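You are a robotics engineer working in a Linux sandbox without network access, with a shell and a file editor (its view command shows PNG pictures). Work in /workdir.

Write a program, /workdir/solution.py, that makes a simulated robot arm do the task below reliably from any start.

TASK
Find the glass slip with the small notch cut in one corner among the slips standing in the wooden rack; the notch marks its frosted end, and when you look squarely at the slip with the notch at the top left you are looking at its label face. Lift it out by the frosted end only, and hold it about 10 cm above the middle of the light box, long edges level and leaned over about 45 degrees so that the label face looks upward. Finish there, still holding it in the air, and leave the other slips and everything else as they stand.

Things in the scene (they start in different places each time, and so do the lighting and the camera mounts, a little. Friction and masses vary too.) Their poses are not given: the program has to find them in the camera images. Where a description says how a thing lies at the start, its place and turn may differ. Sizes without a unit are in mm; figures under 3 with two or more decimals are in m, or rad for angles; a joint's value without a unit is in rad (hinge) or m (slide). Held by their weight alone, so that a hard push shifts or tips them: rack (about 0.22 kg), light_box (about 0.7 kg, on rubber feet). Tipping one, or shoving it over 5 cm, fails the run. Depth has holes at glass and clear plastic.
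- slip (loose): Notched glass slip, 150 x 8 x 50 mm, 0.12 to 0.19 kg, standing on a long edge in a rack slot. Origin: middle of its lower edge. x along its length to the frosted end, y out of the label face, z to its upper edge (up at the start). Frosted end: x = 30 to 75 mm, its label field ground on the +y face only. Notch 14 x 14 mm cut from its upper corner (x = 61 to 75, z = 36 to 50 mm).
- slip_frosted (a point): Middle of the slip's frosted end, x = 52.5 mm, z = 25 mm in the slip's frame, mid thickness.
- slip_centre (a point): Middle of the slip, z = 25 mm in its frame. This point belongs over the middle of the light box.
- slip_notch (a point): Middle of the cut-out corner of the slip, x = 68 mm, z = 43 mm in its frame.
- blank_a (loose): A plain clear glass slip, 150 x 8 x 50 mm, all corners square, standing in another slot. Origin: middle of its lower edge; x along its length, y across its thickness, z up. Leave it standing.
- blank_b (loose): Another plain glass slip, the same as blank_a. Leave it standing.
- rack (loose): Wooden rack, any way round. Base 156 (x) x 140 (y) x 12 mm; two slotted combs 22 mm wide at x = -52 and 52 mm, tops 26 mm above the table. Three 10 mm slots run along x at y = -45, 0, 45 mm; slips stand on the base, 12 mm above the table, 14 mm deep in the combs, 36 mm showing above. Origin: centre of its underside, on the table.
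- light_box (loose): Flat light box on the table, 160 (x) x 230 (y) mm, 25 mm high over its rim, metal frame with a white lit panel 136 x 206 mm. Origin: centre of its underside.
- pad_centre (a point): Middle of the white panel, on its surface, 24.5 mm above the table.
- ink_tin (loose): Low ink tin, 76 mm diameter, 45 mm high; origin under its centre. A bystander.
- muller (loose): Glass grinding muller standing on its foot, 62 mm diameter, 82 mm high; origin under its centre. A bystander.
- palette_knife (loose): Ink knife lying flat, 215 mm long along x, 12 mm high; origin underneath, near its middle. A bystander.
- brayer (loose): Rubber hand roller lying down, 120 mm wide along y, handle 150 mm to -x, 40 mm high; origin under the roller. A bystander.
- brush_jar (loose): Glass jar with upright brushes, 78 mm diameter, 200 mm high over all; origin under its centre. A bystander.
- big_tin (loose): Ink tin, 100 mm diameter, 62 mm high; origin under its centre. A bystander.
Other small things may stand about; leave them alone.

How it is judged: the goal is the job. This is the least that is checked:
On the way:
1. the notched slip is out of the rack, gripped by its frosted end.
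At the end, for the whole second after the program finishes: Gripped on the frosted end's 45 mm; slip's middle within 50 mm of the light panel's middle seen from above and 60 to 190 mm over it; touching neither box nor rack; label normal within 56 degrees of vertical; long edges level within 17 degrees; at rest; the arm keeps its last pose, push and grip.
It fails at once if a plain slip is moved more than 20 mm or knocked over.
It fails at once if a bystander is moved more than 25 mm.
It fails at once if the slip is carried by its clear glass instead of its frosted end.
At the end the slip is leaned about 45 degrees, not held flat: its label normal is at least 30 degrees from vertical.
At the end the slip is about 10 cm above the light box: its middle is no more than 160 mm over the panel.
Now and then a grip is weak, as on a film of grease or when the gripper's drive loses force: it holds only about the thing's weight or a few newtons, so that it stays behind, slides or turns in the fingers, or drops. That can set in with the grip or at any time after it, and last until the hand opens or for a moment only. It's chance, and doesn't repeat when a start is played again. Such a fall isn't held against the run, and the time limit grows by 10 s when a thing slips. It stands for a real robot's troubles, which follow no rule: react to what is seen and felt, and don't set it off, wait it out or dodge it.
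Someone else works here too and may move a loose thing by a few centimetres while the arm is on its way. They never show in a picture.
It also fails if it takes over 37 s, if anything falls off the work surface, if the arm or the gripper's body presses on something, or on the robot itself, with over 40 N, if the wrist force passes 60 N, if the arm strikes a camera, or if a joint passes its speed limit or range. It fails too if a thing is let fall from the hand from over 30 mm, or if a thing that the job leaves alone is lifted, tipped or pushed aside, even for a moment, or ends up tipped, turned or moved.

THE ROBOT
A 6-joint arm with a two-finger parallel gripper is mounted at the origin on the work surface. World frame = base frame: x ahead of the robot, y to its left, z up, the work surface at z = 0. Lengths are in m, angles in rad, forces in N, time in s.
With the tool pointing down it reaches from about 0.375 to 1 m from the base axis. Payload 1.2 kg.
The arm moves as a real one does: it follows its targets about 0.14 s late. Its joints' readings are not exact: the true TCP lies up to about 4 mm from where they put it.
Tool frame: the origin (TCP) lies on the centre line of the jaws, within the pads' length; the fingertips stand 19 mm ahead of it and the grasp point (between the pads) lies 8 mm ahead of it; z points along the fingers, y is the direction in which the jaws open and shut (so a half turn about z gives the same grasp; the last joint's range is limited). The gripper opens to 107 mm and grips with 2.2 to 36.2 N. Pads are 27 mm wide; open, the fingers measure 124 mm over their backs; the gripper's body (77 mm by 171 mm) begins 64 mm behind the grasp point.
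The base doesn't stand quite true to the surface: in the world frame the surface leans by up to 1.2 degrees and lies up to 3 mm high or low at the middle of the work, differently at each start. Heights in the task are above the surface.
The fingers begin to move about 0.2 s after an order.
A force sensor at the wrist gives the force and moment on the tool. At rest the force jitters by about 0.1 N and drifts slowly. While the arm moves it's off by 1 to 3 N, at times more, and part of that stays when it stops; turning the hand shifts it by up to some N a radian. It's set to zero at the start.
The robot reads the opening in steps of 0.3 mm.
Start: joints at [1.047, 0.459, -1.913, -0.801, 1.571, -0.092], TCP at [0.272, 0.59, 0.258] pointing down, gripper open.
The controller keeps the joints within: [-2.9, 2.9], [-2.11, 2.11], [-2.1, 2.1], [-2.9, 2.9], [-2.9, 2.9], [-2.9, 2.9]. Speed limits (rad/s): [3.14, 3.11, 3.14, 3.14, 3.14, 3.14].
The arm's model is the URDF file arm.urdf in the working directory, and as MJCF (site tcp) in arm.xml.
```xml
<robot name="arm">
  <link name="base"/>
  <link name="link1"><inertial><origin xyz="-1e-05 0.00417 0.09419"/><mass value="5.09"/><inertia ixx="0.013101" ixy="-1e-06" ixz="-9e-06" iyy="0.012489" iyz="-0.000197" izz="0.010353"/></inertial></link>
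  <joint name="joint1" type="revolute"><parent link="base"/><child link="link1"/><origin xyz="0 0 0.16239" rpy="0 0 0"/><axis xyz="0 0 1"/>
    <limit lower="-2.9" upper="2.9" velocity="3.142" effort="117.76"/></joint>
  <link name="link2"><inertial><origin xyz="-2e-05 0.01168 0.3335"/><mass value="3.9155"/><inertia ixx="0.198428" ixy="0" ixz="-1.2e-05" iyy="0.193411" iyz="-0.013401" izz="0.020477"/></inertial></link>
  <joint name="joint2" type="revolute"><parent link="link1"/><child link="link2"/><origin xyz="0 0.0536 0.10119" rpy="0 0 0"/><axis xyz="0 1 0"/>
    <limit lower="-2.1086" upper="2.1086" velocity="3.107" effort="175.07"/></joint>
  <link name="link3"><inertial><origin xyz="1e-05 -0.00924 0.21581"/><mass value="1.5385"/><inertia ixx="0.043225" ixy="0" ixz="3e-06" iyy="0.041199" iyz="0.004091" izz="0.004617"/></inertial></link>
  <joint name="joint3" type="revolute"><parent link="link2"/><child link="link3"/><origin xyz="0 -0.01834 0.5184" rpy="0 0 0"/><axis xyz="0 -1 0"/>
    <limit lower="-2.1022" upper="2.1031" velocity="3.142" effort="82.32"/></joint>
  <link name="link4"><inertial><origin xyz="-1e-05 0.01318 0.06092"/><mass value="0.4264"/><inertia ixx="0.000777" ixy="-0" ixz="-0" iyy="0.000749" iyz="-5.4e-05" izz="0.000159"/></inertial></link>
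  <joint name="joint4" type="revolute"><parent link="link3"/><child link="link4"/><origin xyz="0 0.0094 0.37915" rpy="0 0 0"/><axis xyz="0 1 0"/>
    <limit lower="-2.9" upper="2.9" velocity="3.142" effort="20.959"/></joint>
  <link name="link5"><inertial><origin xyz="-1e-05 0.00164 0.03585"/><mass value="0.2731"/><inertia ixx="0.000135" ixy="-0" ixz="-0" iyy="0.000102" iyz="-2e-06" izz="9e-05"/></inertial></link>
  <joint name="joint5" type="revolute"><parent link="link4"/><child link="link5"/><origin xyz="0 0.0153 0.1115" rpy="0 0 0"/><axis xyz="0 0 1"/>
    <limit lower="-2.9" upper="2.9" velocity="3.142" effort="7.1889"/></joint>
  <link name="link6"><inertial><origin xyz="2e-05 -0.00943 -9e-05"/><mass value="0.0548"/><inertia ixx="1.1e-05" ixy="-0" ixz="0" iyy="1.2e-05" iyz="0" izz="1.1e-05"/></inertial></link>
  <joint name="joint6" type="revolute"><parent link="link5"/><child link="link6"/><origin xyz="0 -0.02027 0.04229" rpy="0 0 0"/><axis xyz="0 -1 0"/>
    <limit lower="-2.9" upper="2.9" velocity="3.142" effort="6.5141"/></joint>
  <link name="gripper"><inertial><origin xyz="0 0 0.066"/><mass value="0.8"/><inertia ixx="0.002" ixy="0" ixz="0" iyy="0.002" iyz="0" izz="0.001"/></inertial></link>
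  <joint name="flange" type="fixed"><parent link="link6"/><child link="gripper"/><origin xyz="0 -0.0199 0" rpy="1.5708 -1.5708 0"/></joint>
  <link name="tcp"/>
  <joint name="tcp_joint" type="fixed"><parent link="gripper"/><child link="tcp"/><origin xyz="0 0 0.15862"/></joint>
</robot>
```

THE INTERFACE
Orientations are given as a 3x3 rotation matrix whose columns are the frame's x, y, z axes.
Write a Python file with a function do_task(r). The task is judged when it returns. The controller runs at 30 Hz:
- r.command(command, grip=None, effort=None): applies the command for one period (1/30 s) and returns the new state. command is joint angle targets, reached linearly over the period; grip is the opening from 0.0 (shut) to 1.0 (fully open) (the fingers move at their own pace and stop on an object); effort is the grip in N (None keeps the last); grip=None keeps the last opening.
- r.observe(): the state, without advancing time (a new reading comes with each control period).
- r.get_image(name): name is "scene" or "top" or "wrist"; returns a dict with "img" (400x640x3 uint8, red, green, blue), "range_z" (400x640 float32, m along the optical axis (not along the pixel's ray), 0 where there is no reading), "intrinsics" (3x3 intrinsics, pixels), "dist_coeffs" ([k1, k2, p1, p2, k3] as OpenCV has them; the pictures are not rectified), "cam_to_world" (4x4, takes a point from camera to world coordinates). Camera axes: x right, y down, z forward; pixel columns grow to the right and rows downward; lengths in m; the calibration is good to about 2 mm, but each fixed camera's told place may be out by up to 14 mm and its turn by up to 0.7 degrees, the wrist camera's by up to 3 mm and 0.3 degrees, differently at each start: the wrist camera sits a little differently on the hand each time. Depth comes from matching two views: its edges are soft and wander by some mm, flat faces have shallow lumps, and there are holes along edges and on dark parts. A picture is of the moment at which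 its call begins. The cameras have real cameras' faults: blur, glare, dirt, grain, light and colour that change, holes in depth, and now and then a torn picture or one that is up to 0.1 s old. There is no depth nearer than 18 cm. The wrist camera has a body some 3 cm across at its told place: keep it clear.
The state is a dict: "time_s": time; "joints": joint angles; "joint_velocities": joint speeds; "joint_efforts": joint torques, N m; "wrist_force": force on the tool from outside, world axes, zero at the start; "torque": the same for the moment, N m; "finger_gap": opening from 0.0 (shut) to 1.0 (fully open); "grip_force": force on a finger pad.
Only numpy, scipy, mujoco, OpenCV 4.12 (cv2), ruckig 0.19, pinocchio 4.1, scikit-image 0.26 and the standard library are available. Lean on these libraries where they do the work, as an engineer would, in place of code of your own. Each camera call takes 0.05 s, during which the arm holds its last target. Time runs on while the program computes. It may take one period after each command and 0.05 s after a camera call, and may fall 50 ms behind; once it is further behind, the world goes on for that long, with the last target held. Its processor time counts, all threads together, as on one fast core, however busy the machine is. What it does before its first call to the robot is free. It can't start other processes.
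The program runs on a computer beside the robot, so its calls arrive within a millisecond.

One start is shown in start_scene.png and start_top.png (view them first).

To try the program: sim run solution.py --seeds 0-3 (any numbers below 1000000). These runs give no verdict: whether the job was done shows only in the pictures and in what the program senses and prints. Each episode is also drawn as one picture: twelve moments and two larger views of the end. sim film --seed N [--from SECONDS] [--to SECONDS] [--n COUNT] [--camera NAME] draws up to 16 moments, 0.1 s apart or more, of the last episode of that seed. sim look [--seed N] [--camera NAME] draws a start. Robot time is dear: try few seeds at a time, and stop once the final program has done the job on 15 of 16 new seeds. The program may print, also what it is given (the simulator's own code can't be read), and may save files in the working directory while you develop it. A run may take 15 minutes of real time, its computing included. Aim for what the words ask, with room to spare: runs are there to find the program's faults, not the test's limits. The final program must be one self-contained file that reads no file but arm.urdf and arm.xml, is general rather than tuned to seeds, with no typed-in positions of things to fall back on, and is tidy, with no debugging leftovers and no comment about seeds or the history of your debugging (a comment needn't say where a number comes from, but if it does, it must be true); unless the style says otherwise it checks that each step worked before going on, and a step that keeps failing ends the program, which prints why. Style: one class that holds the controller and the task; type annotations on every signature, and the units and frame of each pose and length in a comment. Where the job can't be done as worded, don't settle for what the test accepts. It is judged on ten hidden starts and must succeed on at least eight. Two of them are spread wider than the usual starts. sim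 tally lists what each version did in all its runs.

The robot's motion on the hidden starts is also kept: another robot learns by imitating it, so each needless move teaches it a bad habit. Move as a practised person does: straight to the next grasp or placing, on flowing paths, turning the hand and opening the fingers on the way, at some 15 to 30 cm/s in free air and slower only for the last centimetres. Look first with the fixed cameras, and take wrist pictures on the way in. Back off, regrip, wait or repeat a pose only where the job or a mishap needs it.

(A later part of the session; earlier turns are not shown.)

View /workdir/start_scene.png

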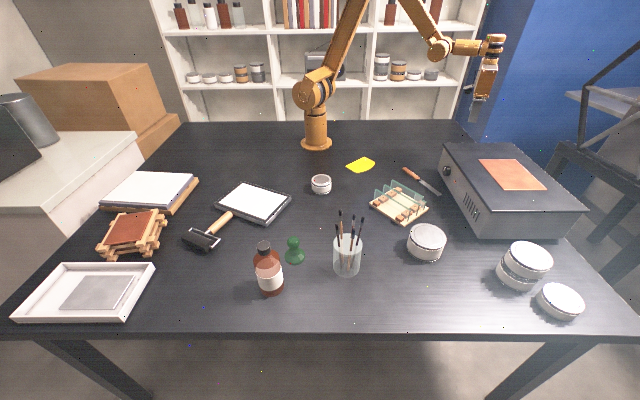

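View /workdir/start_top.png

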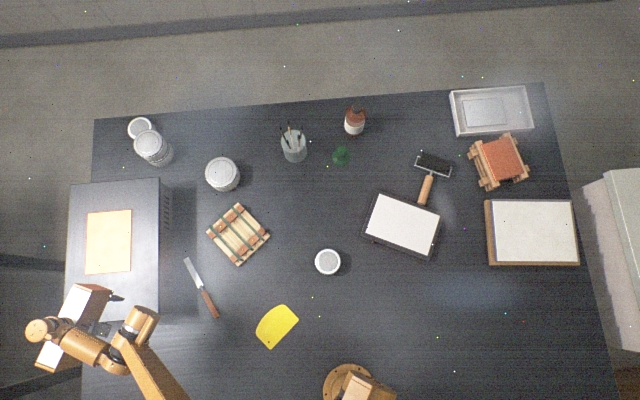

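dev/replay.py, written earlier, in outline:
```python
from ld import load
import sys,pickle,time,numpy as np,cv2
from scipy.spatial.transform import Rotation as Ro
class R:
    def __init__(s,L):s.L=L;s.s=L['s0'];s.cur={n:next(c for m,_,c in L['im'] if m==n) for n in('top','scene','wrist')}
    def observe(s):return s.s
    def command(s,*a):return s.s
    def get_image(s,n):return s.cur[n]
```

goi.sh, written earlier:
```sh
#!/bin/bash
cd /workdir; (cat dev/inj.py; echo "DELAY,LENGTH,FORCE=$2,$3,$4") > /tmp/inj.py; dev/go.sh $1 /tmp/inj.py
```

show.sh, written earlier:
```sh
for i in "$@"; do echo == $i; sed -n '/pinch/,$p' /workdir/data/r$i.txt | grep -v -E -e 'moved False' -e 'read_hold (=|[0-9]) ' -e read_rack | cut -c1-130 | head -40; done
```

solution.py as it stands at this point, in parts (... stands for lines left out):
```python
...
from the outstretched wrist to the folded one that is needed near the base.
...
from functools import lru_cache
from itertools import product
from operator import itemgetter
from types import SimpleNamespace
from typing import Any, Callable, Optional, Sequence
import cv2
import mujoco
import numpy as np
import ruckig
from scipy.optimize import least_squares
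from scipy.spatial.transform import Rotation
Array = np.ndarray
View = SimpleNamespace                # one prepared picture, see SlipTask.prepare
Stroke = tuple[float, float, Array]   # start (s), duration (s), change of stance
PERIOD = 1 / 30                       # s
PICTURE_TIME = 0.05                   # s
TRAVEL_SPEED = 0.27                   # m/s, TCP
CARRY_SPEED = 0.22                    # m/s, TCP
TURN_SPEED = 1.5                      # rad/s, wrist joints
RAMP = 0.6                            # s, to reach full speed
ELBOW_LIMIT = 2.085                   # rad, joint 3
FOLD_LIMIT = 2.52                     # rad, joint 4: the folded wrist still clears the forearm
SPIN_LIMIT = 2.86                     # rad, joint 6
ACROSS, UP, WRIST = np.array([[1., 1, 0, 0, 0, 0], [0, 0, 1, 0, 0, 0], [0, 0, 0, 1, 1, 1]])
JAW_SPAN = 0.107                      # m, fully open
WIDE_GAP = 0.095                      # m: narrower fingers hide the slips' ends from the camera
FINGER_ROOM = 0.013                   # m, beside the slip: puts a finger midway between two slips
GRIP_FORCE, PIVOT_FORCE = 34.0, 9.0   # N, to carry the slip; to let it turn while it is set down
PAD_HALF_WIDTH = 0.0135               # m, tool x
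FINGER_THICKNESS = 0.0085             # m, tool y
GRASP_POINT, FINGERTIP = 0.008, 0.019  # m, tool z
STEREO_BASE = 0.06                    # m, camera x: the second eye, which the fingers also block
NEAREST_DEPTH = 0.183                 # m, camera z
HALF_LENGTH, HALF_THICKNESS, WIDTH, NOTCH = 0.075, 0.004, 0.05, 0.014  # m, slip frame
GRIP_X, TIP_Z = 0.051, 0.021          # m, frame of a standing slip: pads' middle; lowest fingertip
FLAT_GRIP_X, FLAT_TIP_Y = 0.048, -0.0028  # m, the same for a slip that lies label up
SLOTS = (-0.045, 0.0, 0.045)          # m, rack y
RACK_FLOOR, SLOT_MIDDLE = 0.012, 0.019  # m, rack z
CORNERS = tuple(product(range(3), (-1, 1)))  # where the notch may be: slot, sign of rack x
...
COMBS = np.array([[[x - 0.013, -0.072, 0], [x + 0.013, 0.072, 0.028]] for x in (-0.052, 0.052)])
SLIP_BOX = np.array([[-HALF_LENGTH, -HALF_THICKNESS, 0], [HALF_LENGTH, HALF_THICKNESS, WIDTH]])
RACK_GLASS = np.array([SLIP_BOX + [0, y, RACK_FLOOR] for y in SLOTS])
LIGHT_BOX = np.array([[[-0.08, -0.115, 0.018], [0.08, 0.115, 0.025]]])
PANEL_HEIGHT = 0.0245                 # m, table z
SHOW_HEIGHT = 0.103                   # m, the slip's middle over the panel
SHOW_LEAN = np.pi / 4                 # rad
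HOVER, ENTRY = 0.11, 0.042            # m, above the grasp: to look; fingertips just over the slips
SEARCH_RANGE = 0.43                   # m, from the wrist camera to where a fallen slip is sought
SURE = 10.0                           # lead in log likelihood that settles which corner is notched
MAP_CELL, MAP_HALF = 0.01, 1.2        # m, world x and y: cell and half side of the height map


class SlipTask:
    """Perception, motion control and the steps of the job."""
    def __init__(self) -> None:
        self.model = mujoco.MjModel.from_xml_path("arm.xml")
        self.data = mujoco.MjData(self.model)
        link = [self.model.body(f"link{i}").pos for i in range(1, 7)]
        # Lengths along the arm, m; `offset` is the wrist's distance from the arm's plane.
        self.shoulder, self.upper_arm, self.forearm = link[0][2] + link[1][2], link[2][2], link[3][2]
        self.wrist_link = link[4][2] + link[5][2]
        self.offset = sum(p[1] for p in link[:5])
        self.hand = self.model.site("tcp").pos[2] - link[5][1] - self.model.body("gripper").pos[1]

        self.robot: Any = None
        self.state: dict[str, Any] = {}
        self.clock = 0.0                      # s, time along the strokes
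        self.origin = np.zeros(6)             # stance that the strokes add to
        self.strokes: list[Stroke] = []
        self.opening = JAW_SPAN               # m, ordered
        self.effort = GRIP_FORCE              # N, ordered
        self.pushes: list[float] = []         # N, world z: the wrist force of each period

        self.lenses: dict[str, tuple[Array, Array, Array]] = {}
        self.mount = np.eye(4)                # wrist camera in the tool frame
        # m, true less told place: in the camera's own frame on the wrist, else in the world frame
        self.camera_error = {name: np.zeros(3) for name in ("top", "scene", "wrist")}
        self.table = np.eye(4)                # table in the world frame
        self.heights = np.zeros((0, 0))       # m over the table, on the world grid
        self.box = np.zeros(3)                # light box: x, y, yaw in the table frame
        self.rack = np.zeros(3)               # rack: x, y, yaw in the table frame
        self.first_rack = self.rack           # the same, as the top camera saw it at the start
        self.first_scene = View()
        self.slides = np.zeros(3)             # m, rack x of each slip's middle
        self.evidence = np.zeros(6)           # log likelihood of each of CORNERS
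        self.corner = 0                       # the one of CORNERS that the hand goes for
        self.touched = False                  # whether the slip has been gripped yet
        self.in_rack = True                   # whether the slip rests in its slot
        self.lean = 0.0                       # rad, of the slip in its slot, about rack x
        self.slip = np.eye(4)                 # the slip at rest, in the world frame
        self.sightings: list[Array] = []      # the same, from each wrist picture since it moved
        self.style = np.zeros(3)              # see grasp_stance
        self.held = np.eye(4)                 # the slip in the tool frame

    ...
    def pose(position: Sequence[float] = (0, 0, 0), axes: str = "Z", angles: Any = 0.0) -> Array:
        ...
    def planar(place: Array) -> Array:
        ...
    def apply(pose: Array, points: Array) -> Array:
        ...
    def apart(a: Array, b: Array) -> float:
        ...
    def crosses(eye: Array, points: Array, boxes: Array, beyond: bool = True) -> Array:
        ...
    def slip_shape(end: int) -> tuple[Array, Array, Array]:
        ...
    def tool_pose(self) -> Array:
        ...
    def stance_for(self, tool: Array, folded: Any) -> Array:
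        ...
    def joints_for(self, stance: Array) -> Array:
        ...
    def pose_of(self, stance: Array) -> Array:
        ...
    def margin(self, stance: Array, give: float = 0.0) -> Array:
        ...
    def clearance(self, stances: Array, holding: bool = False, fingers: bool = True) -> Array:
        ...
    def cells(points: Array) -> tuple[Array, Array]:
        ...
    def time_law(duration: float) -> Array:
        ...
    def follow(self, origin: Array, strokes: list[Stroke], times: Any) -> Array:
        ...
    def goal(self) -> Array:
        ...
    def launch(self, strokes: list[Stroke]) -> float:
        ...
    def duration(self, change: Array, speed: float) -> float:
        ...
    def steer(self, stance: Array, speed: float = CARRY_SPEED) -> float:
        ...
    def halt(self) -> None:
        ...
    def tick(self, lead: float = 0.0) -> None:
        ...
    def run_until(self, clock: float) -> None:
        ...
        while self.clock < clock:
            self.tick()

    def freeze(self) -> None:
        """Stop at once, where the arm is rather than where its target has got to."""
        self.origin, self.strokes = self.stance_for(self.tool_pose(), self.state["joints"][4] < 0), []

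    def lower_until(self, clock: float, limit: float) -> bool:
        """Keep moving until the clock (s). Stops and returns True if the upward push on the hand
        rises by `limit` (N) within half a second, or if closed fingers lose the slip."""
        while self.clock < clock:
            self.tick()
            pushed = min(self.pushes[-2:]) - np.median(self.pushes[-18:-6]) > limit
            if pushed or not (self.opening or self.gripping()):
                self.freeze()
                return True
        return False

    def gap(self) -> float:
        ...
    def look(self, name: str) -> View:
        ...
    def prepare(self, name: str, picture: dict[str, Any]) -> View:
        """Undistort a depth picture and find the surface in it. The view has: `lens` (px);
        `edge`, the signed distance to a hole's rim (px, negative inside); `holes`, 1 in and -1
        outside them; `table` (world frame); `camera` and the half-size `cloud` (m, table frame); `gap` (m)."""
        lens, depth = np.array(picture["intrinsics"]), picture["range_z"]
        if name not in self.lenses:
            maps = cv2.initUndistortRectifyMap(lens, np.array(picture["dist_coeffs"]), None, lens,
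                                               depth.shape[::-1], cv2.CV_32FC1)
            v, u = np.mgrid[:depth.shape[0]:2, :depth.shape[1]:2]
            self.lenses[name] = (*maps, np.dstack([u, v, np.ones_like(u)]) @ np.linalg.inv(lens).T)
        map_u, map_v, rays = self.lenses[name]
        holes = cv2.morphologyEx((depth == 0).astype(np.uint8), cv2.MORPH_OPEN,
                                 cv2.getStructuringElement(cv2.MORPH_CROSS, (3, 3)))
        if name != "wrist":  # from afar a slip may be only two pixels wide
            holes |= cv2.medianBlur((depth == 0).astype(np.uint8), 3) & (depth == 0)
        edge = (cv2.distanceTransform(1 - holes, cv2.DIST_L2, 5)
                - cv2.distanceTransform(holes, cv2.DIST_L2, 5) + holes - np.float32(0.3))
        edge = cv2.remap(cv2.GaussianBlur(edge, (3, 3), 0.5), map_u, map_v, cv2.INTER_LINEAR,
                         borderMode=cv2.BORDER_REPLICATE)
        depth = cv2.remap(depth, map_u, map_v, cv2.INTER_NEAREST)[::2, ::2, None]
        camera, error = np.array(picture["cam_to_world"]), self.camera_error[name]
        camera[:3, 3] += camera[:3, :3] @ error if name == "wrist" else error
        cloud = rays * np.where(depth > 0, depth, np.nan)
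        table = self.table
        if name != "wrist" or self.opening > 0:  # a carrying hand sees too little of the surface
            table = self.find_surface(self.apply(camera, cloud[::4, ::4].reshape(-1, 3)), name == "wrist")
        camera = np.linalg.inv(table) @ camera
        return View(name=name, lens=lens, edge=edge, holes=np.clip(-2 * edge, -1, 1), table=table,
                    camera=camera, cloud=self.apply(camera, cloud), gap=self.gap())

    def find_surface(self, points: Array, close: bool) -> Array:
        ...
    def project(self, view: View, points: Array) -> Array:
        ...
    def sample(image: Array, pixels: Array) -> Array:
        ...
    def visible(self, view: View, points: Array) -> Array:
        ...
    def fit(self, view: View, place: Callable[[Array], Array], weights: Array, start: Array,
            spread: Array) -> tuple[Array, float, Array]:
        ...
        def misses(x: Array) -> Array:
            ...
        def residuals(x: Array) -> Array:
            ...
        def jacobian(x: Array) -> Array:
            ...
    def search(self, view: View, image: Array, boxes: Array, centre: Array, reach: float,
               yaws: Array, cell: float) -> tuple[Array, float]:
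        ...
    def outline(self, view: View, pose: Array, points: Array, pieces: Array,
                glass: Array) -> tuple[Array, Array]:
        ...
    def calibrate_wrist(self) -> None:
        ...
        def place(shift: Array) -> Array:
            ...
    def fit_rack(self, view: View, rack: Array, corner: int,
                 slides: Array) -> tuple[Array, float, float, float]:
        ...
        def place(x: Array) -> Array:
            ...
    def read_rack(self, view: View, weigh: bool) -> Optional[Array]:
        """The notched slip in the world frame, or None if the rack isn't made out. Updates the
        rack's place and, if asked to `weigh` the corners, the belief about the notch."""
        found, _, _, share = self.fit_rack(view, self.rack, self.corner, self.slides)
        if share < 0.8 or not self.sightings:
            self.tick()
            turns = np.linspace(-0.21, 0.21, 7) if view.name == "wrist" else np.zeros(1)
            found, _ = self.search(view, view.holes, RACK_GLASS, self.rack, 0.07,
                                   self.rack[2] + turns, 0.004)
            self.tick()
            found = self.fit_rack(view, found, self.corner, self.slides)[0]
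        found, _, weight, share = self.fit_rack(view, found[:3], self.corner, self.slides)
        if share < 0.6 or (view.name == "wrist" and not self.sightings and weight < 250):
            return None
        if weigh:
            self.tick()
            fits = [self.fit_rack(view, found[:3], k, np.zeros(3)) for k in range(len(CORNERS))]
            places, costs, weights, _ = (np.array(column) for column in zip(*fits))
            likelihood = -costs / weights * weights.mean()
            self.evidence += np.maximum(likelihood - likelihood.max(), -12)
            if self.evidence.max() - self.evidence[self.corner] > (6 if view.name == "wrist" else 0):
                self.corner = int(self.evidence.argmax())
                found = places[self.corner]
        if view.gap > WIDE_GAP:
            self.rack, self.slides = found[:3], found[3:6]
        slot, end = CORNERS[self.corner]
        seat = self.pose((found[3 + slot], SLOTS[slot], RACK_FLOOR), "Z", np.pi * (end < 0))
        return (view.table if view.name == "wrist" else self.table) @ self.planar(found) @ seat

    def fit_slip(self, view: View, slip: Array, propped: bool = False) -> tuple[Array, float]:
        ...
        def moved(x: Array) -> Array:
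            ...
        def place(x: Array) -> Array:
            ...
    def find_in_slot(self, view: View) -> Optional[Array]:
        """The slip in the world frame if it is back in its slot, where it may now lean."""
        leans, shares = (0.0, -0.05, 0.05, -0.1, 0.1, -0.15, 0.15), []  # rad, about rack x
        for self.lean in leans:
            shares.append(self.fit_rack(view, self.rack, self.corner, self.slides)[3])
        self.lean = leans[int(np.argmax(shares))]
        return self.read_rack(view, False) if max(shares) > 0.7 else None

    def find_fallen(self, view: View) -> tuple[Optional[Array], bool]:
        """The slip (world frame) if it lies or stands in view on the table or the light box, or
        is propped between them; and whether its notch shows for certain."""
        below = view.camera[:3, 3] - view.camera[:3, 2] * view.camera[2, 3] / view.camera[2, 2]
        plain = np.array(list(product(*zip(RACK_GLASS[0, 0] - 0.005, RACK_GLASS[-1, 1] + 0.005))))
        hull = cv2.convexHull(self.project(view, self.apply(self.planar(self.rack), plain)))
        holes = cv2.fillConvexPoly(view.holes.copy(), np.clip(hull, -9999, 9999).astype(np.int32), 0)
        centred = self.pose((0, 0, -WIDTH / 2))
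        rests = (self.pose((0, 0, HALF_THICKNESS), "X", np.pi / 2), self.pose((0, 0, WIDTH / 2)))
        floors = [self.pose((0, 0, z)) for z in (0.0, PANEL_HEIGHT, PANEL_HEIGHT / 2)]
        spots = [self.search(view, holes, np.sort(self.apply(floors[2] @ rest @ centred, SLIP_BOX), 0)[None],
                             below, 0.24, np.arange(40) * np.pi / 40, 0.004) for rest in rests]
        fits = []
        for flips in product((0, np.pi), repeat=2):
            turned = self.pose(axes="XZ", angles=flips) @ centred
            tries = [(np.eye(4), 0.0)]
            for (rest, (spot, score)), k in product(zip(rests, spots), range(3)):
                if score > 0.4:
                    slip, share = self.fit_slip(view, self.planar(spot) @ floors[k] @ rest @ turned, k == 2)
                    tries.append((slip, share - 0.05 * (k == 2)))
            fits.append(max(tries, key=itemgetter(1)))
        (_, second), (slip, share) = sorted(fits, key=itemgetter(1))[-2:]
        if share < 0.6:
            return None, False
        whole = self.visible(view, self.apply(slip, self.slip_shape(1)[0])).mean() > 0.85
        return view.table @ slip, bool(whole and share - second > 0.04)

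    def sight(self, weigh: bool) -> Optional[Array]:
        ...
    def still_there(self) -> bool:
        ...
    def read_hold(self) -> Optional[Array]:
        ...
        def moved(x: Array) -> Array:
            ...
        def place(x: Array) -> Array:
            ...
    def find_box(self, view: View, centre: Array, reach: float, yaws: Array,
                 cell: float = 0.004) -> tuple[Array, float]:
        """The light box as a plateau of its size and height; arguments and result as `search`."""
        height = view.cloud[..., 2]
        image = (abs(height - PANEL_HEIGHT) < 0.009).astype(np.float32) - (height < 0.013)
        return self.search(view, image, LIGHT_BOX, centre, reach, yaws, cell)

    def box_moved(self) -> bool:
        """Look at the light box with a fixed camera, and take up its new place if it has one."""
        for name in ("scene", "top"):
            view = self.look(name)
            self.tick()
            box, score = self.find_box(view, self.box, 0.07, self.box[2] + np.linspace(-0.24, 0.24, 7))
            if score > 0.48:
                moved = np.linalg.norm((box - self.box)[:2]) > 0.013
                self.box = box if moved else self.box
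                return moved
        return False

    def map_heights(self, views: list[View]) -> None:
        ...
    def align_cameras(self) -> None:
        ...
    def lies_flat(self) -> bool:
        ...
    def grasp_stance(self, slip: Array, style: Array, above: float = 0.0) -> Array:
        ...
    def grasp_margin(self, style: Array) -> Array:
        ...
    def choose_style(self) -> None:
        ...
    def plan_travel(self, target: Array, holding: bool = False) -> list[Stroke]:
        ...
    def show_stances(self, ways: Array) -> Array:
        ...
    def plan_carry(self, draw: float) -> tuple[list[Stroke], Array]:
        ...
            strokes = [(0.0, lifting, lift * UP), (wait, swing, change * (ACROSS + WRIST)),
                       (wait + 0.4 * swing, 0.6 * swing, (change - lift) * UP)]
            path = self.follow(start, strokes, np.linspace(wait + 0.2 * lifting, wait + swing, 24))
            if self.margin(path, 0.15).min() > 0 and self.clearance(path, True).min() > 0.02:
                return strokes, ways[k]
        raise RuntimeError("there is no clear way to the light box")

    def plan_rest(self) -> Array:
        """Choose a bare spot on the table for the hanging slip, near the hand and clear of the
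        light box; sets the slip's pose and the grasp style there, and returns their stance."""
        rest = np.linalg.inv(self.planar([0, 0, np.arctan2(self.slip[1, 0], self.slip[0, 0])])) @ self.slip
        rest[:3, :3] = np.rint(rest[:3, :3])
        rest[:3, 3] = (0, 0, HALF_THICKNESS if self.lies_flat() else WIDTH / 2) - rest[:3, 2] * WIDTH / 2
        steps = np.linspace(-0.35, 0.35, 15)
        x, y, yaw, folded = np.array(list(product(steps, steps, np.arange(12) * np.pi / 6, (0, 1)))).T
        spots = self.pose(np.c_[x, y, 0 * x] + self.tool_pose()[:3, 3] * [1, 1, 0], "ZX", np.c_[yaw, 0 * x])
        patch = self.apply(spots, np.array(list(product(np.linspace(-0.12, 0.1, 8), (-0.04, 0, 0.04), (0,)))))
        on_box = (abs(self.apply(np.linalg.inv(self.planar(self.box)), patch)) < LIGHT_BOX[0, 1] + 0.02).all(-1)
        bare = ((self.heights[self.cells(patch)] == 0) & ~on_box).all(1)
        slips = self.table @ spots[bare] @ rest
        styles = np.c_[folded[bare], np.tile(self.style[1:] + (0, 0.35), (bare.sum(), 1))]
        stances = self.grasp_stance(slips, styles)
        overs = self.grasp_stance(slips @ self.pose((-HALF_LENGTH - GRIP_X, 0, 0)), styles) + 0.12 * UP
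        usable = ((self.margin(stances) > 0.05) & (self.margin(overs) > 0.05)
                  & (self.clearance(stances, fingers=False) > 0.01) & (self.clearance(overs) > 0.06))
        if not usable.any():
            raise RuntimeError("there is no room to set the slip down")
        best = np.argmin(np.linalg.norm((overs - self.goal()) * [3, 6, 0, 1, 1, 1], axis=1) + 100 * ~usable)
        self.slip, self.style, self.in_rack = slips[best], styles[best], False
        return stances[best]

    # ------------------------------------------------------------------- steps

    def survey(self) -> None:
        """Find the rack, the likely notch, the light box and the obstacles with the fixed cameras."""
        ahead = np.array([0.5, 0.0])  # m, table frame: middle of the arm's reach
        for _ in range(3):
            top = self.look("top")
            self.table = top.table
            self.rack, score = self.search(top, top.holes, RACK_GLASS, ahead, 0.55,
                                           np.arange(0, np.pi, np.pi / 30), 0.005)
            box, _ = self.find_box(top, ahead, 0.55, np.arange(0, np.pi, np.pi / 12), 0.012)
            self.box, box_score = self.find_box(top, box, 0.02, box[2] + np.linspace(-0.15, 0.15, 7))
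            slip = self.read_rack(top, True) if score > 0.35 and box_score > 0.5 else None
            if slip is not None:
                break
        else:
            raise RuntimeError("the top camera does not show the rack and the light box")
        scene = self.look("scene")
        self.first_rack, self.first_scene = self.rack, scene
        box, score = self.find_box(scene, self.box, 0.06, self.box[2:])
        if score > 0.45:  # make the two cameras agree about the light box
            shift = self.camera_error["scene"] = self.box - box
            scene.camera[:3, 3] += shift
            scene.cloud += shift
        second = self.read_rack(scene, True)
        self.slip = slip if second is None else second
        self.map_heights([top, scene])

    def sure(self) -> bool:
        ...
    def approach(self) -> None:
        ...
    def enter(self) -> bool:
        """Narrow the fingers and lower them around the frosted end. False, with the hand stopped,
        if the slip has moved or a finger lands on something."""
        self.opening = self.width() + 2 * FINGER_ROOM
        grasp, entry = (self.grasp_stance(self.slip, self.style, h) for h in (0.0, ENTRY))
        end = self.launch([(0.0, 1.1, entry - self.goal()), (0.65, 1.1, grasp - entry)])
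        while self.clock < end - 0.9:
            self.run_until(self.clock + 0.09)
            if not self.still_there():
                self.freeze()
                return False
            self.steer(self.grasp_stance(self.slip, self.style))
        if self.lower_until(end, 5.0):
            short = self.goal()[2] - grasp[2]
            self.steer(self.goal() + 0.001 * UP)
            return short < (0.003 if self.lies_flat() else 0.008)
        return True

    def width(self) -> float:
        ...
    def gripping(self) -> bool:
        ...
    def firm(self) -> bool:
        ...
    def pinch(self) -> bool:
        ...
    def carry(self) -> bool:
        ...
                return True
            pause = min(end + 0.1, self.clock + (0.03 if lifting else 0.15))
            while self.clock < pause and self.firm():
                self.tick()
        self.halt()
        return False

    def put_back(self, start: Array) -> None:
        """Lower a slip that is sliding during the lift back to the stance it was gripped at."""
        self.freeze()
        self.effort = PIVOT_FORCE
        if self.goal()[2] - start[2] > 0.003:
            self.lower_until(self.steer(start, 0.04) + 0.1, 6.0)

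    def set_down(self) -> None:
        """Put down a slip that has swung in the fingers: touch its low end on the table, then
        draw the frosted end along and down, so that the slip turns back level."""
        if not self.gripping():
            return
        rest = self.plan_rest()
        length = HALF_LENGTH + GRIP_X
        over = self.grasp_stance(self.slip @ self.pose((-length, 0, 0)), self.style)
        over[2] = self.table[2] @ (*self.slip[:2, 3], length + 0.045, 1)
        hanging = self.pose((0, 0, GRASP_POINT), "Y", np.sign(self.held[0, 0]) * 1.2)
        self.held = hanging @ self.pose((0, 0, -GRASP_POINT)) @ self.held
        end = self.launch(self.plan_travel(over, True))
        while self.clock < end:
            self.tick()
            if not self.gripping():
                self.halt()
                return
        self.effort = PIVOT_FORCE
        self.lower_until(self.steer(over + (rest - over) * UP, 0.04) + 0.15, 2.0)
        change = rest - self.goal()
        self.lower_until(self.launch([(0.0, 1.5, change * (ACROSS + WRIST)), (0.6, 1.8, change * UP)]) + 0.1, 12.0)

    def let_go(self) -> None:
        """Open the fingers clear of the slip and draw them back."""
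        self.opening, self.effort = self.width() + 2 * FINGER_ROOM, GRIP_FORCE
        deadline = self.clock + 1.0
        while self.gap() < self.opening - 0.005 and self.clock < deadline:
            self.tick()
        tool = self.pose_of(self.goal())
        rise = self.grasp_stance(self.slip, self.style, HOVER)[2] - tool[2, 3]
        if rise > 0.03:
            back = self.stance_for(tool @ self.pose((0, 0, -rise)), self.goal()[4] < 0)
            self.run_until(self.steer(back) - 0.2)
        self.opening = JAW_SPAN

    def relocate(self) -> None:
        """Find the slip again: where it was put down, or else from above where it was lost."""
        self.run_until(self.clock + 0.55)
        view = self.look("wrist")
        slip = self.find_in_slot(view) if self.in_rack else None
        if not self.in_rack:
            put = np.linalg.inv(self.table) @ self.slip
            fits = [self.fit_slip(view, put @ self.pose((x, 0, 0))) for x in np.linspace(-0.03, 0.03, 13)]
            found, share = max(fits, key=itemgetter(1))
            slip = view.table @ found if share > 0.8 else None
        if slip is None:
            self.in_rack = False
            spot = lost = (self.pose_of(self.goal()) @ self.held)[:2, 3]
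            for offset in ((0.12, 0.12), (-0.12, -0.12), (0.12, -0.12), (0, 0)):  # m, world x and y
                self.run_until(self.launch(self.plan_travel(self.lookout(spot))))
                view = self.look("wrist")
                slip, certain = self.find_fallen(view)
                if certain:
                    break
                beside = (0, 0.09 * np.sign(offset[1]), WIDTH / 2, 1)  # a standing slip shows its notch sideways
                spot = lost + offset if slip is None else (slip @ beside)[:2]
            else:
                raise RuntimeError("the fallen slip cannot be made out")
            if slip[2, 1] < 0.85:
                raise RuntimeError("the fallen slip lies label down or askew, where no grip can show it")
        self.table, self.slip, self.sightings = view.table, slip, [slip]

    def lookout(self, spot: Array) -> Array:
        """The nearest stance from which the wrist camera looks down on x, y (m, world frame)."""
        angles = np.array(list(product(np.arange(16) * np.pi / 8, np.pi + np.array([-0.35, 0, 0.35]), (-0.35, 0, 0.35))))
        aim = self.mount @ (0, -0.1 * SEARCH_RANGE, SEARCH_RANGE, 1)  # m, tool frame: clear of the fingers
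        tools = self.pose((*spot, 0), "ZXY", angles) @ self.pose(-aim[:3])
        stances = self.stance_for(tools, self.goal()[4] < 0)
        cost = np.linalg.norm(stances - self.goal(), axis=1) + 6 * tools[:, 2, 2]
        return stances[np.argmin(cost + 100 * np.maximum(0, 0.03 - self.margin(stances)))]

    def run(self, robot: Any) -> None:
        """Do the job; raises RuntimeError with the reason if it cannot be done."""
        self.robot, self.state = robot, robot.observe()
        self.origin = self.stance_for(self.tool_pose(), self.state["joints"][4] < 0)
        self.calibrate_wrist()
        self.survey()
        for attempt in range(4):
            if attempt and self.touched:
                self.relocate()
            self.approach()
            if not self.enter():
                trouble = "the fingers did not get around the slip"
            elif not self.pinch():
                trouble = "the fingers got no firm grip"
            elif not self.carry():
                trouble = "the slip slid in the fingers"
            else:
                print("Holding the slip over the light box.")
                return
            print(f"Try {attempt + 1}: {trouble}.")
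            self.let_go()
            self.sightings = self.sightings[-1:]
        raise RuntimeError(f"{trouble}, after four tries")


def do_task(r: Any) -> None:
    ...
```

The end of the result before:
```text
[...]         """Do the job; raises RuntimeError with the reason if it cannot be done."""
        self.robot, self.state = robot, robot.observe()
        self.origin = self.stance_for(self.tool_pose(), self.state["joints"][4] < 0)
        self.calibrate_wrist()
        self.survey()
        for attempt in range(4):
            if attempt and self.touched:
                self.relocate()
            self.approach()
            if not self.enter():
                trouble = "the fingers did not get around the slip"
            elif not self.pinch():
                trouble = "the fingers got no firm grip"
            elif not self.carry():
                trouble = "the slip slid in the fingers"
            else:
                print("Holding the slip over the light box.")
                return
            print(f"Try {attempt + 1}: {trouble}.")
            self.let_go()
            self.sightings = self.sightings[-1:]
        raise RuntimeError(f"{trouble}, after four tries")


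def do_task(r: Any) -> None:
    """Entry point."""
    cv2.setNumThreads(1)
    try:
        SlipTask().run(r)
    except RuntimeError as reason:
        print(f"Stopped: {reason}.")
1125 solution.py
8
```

```bash
cd /workdir; python - <<'E'
exec(open('dev/ed.py').read())
def between(a,b,new):
    global s
    i=s.index(a);j=s.index(b,i);s=s[:i]+new+s[j:]
rep("            if slip[2, 1] < 0.85:","            if max(slip[2, 1], abs(slip[2, 2])) < 0.85:")
rep('''                if score > 0.4:
                    slip, share = self.fit_slip(view, self.planar(spot) @ floors[k] @ rest @ turned, k == 2)
''','''                off = self.off_box(spot[None])[0]
                if score > 0.4 and (off > -0.03, off < 0.03, off < 0.1)[k]:
                    guess = self.planar(spot) @ floors[k] @ rest @ turned
                    slip, share = self.fit_slip(view, guess, k == 2)
''')
rep('''    def box_moved(self)''','''    def off_box(self, points: Array) -> Array:
        """How far (m) points (table frame) are outside the light box, seen from above."""
        local = self.apply(np.linalg.inv(self.planar(self.box)), points)
        return (abs(local) - LIGHT_BOX[0, 1])[..., :2].max(-1)

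    def box_moved(self)''')
rep("        if weigh:\n","        if weigh and view.gap > WIDE_GAP:\n")
rep('''        slot, end = CORNERS[self.corner]
        seat = self.pose((found[3 + slot], SLOTS[slot], RACK_FLOOR), "Z", np.pi * (end < 0))
        return (view.table if view.name == "wrist" else self.table) @ self.planar(found) @ seat
''','''        return view.table @ self.seated(found[:3], found[3:6])

    def seated(self, rack: Array, slides: Array) -> Array:
        """The notched slip upright in its slot (table frame); arguments as for `fit_rack`."""
        slot, end = CORNERS[self.corner]
        return self.planar(rack) @ self.pose((slides[slot], SLOTS[slot], RACK_FLOOR), "Z", np.pi * (end < 0))
''')
rep('''            slip = self.read_rack(top, True) if score > 0.35 and box_score > 0.5 else None
            if slip is not None:
''','''            if score > 0.35 and box_score > 0.4:
''')
rep('''        scene = self.look("scene")
        self.first_rack''','''        self.read_rack(top, True)
        scene = self.look("scene")
        self.first_rack''')
rep('''        second = self.read_rack(scene, True)
        self.slip = slip if second is None else second
''','''        self.read_rack(scene, True)
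        self.rack = self.first_rack
        self.slip = self.table @ self.seated(self.rack, self.slides)
''')
rep('''        for self.lean in leans:
''','''        for lean in leans:
            self.lean = lean
''')
between("    def plan_rest(","    # ------------------------------------------------------------------- steps",'''    def plan_rest(self) -> tuple[Array, Array]:
        """Choose a bare spot on the table near the hand for a swung slip, and make it the slip's
        pose. Returns the stances in which the slip hangs over its far end, and rests."""
        heading = self.planar([0, 0, np.arctan2(self.slip[1, 0], self.slip[0, 0])])
        rest = np.rint(heading.T @ self.slip)
        rest[:3, 3] = (0, 0, HALF_THICKNESS if self.lies_flat() else WIDTH / 2) - rest[:3, 2] * WIDTH / 2
        steps = np.linspace(-0.35, 0.35, 15)
        x, y, yaw, folded = np.array(list(product(steps, steps, np.arange(12) * np.pi / 6, (0, 1)))).T
        spots = self.pose(np.c_[x, y, 0 * x] + self.tool_pose()[:3, 3] * [1, 1, 0], "ZX", np.c_[yaw, 0 * x])
        room = np.array(list(product(np.linspace(-0.12, 0.1, 8), (-0.04, 0, 0.04), (0,))))  # m, spot frame
        patch = self.apply(spots, room)
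        bare = ((self.heights[self.cells(patch)] == 0) & (self.off_box(patch) > 0.02)).all(1)
        slips = self.table @ spots[bare] @ rest
        styles = np.c_[folded[bare], np.tile(self.style[1:] + (0, 0.35), (bare.sum(), 1))]
        rests = self.grasp_stance(slips, styles)
        hangs = self.grasp_stance(slips @ self.pose((-HALF_LENGTH - GRIP_X, 0, 0)), styles)
        hangs[:, 2] = (self.table @ spots[bare])[:, 2, 3] + HANG_HEIGHT
        usable = ((self.margin(rests) > 0.05) & (self.margin(hangs) > 0.05) & (rests[:, 1] < 0.75)
                  & (self.clearance(rests, fingers=False) > 0.01) & (self.clearance(hangs) > 0.06))
        if not usable.any():
            raise RuntimeError("there is no room to set the slip down")
        best = np.argmin(np.linalg.norm((hangs - self.goal()) * [3, 6, 0, 1, 1, 1], axis=1) + 100 * ~usable)
        self.slip, self.style, self.in_rack = slips[best], styles[best], False
        return hangs[best], rests[best]

    def lookout(self, spot: Array) -> Array:
        """The nearest stance from which the wrist camera looks down on x, y (m, world frame)."""
        tilts = np.array([-0.35, 0, 0.35])
        angles = np.array(list(product(np.arange(16) * np.pi / 8, np.pi + tilts, tilts)))
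        aim = self.mount @ (0, -0.1 * SEARCH_RANGE, SEARCH_RANGE, 1)  # m, tool frame: clear of the fingers
        tools = self.pose((*spot, 0), "ZXY", angles) @ self.pose(-aim[:3])
        stances = self.stance_for(tools, self.goal()[4] < 0)
        cost = np.linalg.norm(stances - self.goal(), axis=1) + 6 * tools[:, 2, 2]
        return stances[np.argmin(cost + 100 * np.maximum(0, 0.03 - self.margin(stances)))]

''')
i=s.rindex("    def lookout(");s=s[:i]+s[s.index("    def run(self"):]
between("    def put_back(","    def let_go(",'''    def put_back(self, start: Array) -> None:
        """Lower a slip that slides during the lift back to the stance it was gripped at; if it
        will not go back there, set it on the table."""
        self.freeze()
        self.effort = PIVOT_FORCE
        if self.goal()[2] - start[2] > 0.003:
            self.lower_until(self.steer(start, 0.04) + 0.1, 6.0)
        if self.goal()[2] - start[2] > 0.011:
            self.set_down()

    def set_down(self) -> None:
        """Put down a slip that has swung in the fingers: touch its low end on the table, then
        draw the frosted end along and down, so that the slip turns back level."""
        if not self.gripping():
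            return
        self.effort = GRIP_FORCE
        swung = self.pose((0, 0, GRASP_POINT), "Y", np.sign(self.held[0, 0]) * 1.2)
        self.held = swung @ self.pose((0, 0, -GRASP_POINT)) @ self.held
        rise = 0.02 - self.clearance(self.goal()[None], True)[0]
        if rise > 0 and self.lower_until(self.steer(self.goal() + rise * UP, 0.12), np.inf):
            return
        hang, rest = self.plan_rest()
        if self.lower_until(self.launch(self.plan_travel(hang, True)), np.inf):
            return
        self.effort = PIVOT_FORCE
        self.lower_until(self.steer(hang + (rest - hang) * UP, 0.04) + 0.15, 2.0)
        change = rest - self.goal()
        strokes = [(0.0, 1.5, change * (ACROSS + WRIST)), (0.6, 1.8, change * UP)]
        self.lower_until(self.launch(strokes) + 0.1, 18.0)
        if self.gripping() and self.goal()[2] - rest[2] > 0.025:
            raise RuntimeError("the swung slip cannot be set down")

''')
s=s.replace("lower_until","guard_until")
rep('''SEARCH_RANGE =''','''HANG_HEIGHT = 0.17                    # m, table z of the TCP: a hanging slip just clears the table
SEARCH_RANGE =''')
rep('''                beside = (0, 0.09 * np.sign(offset[1]), WIDTH / 2, 1)  # a standing slip shows its notch sideways
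''','''                # A standing slip shows its notch only from beside it; m, slip frame.
                beside = (0, 0.09 * np.sign(offset[1]), WIDTH / 2, 1)
''')
between('        """Undistort a depth picture','        lens, depth =','''        """Undistort a depth picture and find the surface in it. The view has: `lens` (px);
        `edge`, the signed distance to a hole's rim (px, negative inside); `holes`, 1 in holes and
        -1 outside them; `table` (world frame); `camera` and the half-size `cloud` (m, table
        frame); the fingers' `gap` (m)."""
''')
rep("        self.first_scene = View()\n","        self.first_scene = View()             # the scene camera's picture at the start\n")
save()
E
sed -i 's/lower_until/guard_until/' dev/hook.py; awk 'length>110{print NR": "$0}' solution.py
cat > dev/end.py <<'E'
# end-of-run check from the logs: wrist and scene pictures, and the pose by the joints
from replay import *
ims=[]
for i in sys.argv[1:]:
    L=load(i);t=S.SlipTask();t.state=L['st'][-1][3];T=t.tool_pose()
    w=[c for n,s,c in L['im'] if n=='wrist'][-1];c=[c for n,s,c in L['im'] if n=='scene'][-1];c0=[c for n,s,c in L['im'] if n=='scene'][0]
    a=cv2.resize(w['img'][:,100:420,::-1],(256,320));b=cv2.resize(c['img'][110:270,170:470,::-1],None,fx=2,fy=2,interpolation=cv2.INTER_CUBIC)
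    h=cv2.medianBlur((c0['range_z']==0).astype('u1'),3)[110:270,170:470];cv2.drawContours(b,[k for k in cv2.findContours(cv2.resize(h,None,fx=2,fy=2),0,1)[0] if len(k)>60],-1,(0,0,255),1)
    im=np.hstack([a,b]);cv2.putText(im,i,(5,25),0,.9,(0,0,255),2);ims.append(im)
while len(ims)%2:ims.append(0*ims[0])
for k,f in enumerate('ab'):
    p=ims[8*k:8*k+8]
    if p:cv2.imwrite(f'/tmp/{f}.png',np.vstack([np.hstack(p[i:i+2]) for i in range(0,len(p),2)]))
E
export OMP_NUM_THREADS=1 OPENBLAS_NUM_THREADS=1; python dev/mc.py | head -2 && dev/goi.sh 5 2.6 0.5 0 && dev/goi.sh 8 1.6 99 2.6 1; bash dev/show.sh 5 8
```

```text
693:                 found, _, miss = self.fit(view, place, weights[rim], start, np.array([0.05, 0.002, 3e-4, 0.003]))
816:                           (wait + late * total, max((1 - late) * total + 0.2, self.duration(fall, 0.15)), fall)])
818:             scores.append(min(self.clearance(path, holding).min(), enough) + min(self.margin(path, 0.3).min(), 0))
seed 5: ran (14.07 s, 0.34 s of it while the program computed)
  peaks : {'wrist_N': 1.98, 'joint_speed': 0.35}
    Try 1: the slip slid in the fingers.
    Stopped: the fallen slip lies label down or askew, where no grip can show it.
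seed 5 drawn, picture: /workdir/pics/film_53_5.png
1 run
seed 8: ran (29.51 s, 0.38 s of it while the program computed)
  peaks : {'wrist_N': 5.15, 'joint_speed': 0.64}; upsets: ['light_box was moved 16 mm at 26.5 s']
    Try 1: the slip slid in the fingers.
    Holding the slip over the light box.
seed 8 drawn, picture: /workdir/pics/film_54_8.png
1 run
== 5
6.83 pinch True gap 7.8 F 34.0
9.28 halt None
9.92 read_hold None gap 3.8 F 0.0
9.92 set_down None
9.92 carry False
10.37 let_go None
10.97 find_in_slot None
12.38 find_fallen [ 0.614  0.017 -0.001] up [-0.018 -1.    -0.013] True
== 8
6.17 pinch True gap 7.8 F 34.0
6.43 read_hold 12 gap 7.8 F 34.0
7.62 read_hold 52 gap 8.1 F 34.0
7.70 read_hold None gap 8.9 F 34.0
7.70 halt None
8.38 read_hold 108 gap 8.4 F 34.0
8.63 read_hold 27 gap 8.1 F 34.0
8.72 read_hold 28 gap 8.1 F 34.0
8.72 halt None
9.40 read_hold 29 gap 8.1 F 34.0
9.40 plan_rest [ 0.391 -0.22  -0.001] [1.    0.    0.263]
11.45 guard_until False [ 0.392 -0.145  0.171]
15.05 freeze [ 0.392 -0.145  0.045]
15.05 guard_until True [ 0.392 -0.145  0.045]
17.55 guard_until False [ 0.392 -0.272  0.042]
17.55 set_down None
17.55 carry False
18.82 let_go None
19.42 relocate None
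19.42 choose_style [1. 0. 0.] r 0.474
20.20 approach None
21.95 guard_until False [ 0.392 -0.266  0.04 ]
21.95 enter True
22.35 pinch True gap 7.8 F 34.0
22.97 read_hold 10 gap 7.8 F 34.0
23.08 read_hold 18 gap 7.8 F 34.0
23.17 read_hold 14 gap 7.8 F 34.0
23.28 read_hold 20 gap 7.8 F 34.0
23.37 read_hold 15 gap 7.8 F 34.0
23.48 read_hold 14 gap 7.8 F 34.0
23.85 read_hold 19 gap 7.8 F 34.0
23.93 read_hold 18 gap 7.8 F 34.0
23.93 halt None
24.62 read_hold 11 gap 7.8 F 34.0
26.87 box_moved True [ 0.527  0.25  -0.1  ]
27.83 carry True
Traceback (most recent call last):
  File "/workdir/dev/mc.py", line 5, in <module>
    L,t,r=start(i);o=t.origin.copy();rack=t.rack.copy()
          ~~~~~^^^
  File "/workdir/dev/replay.py", line 12, in start
    L=load(i);t=S.SlipTask();t.robot=r=R(L);t.state=r.s
  File "/workdir/dev/ld.py", line 3, in load
    L=pickle.load(open(f'/workdir/data/r{i}.pkl','rb'))
_pickle.UnpicklingError: pickle data was truncated
```

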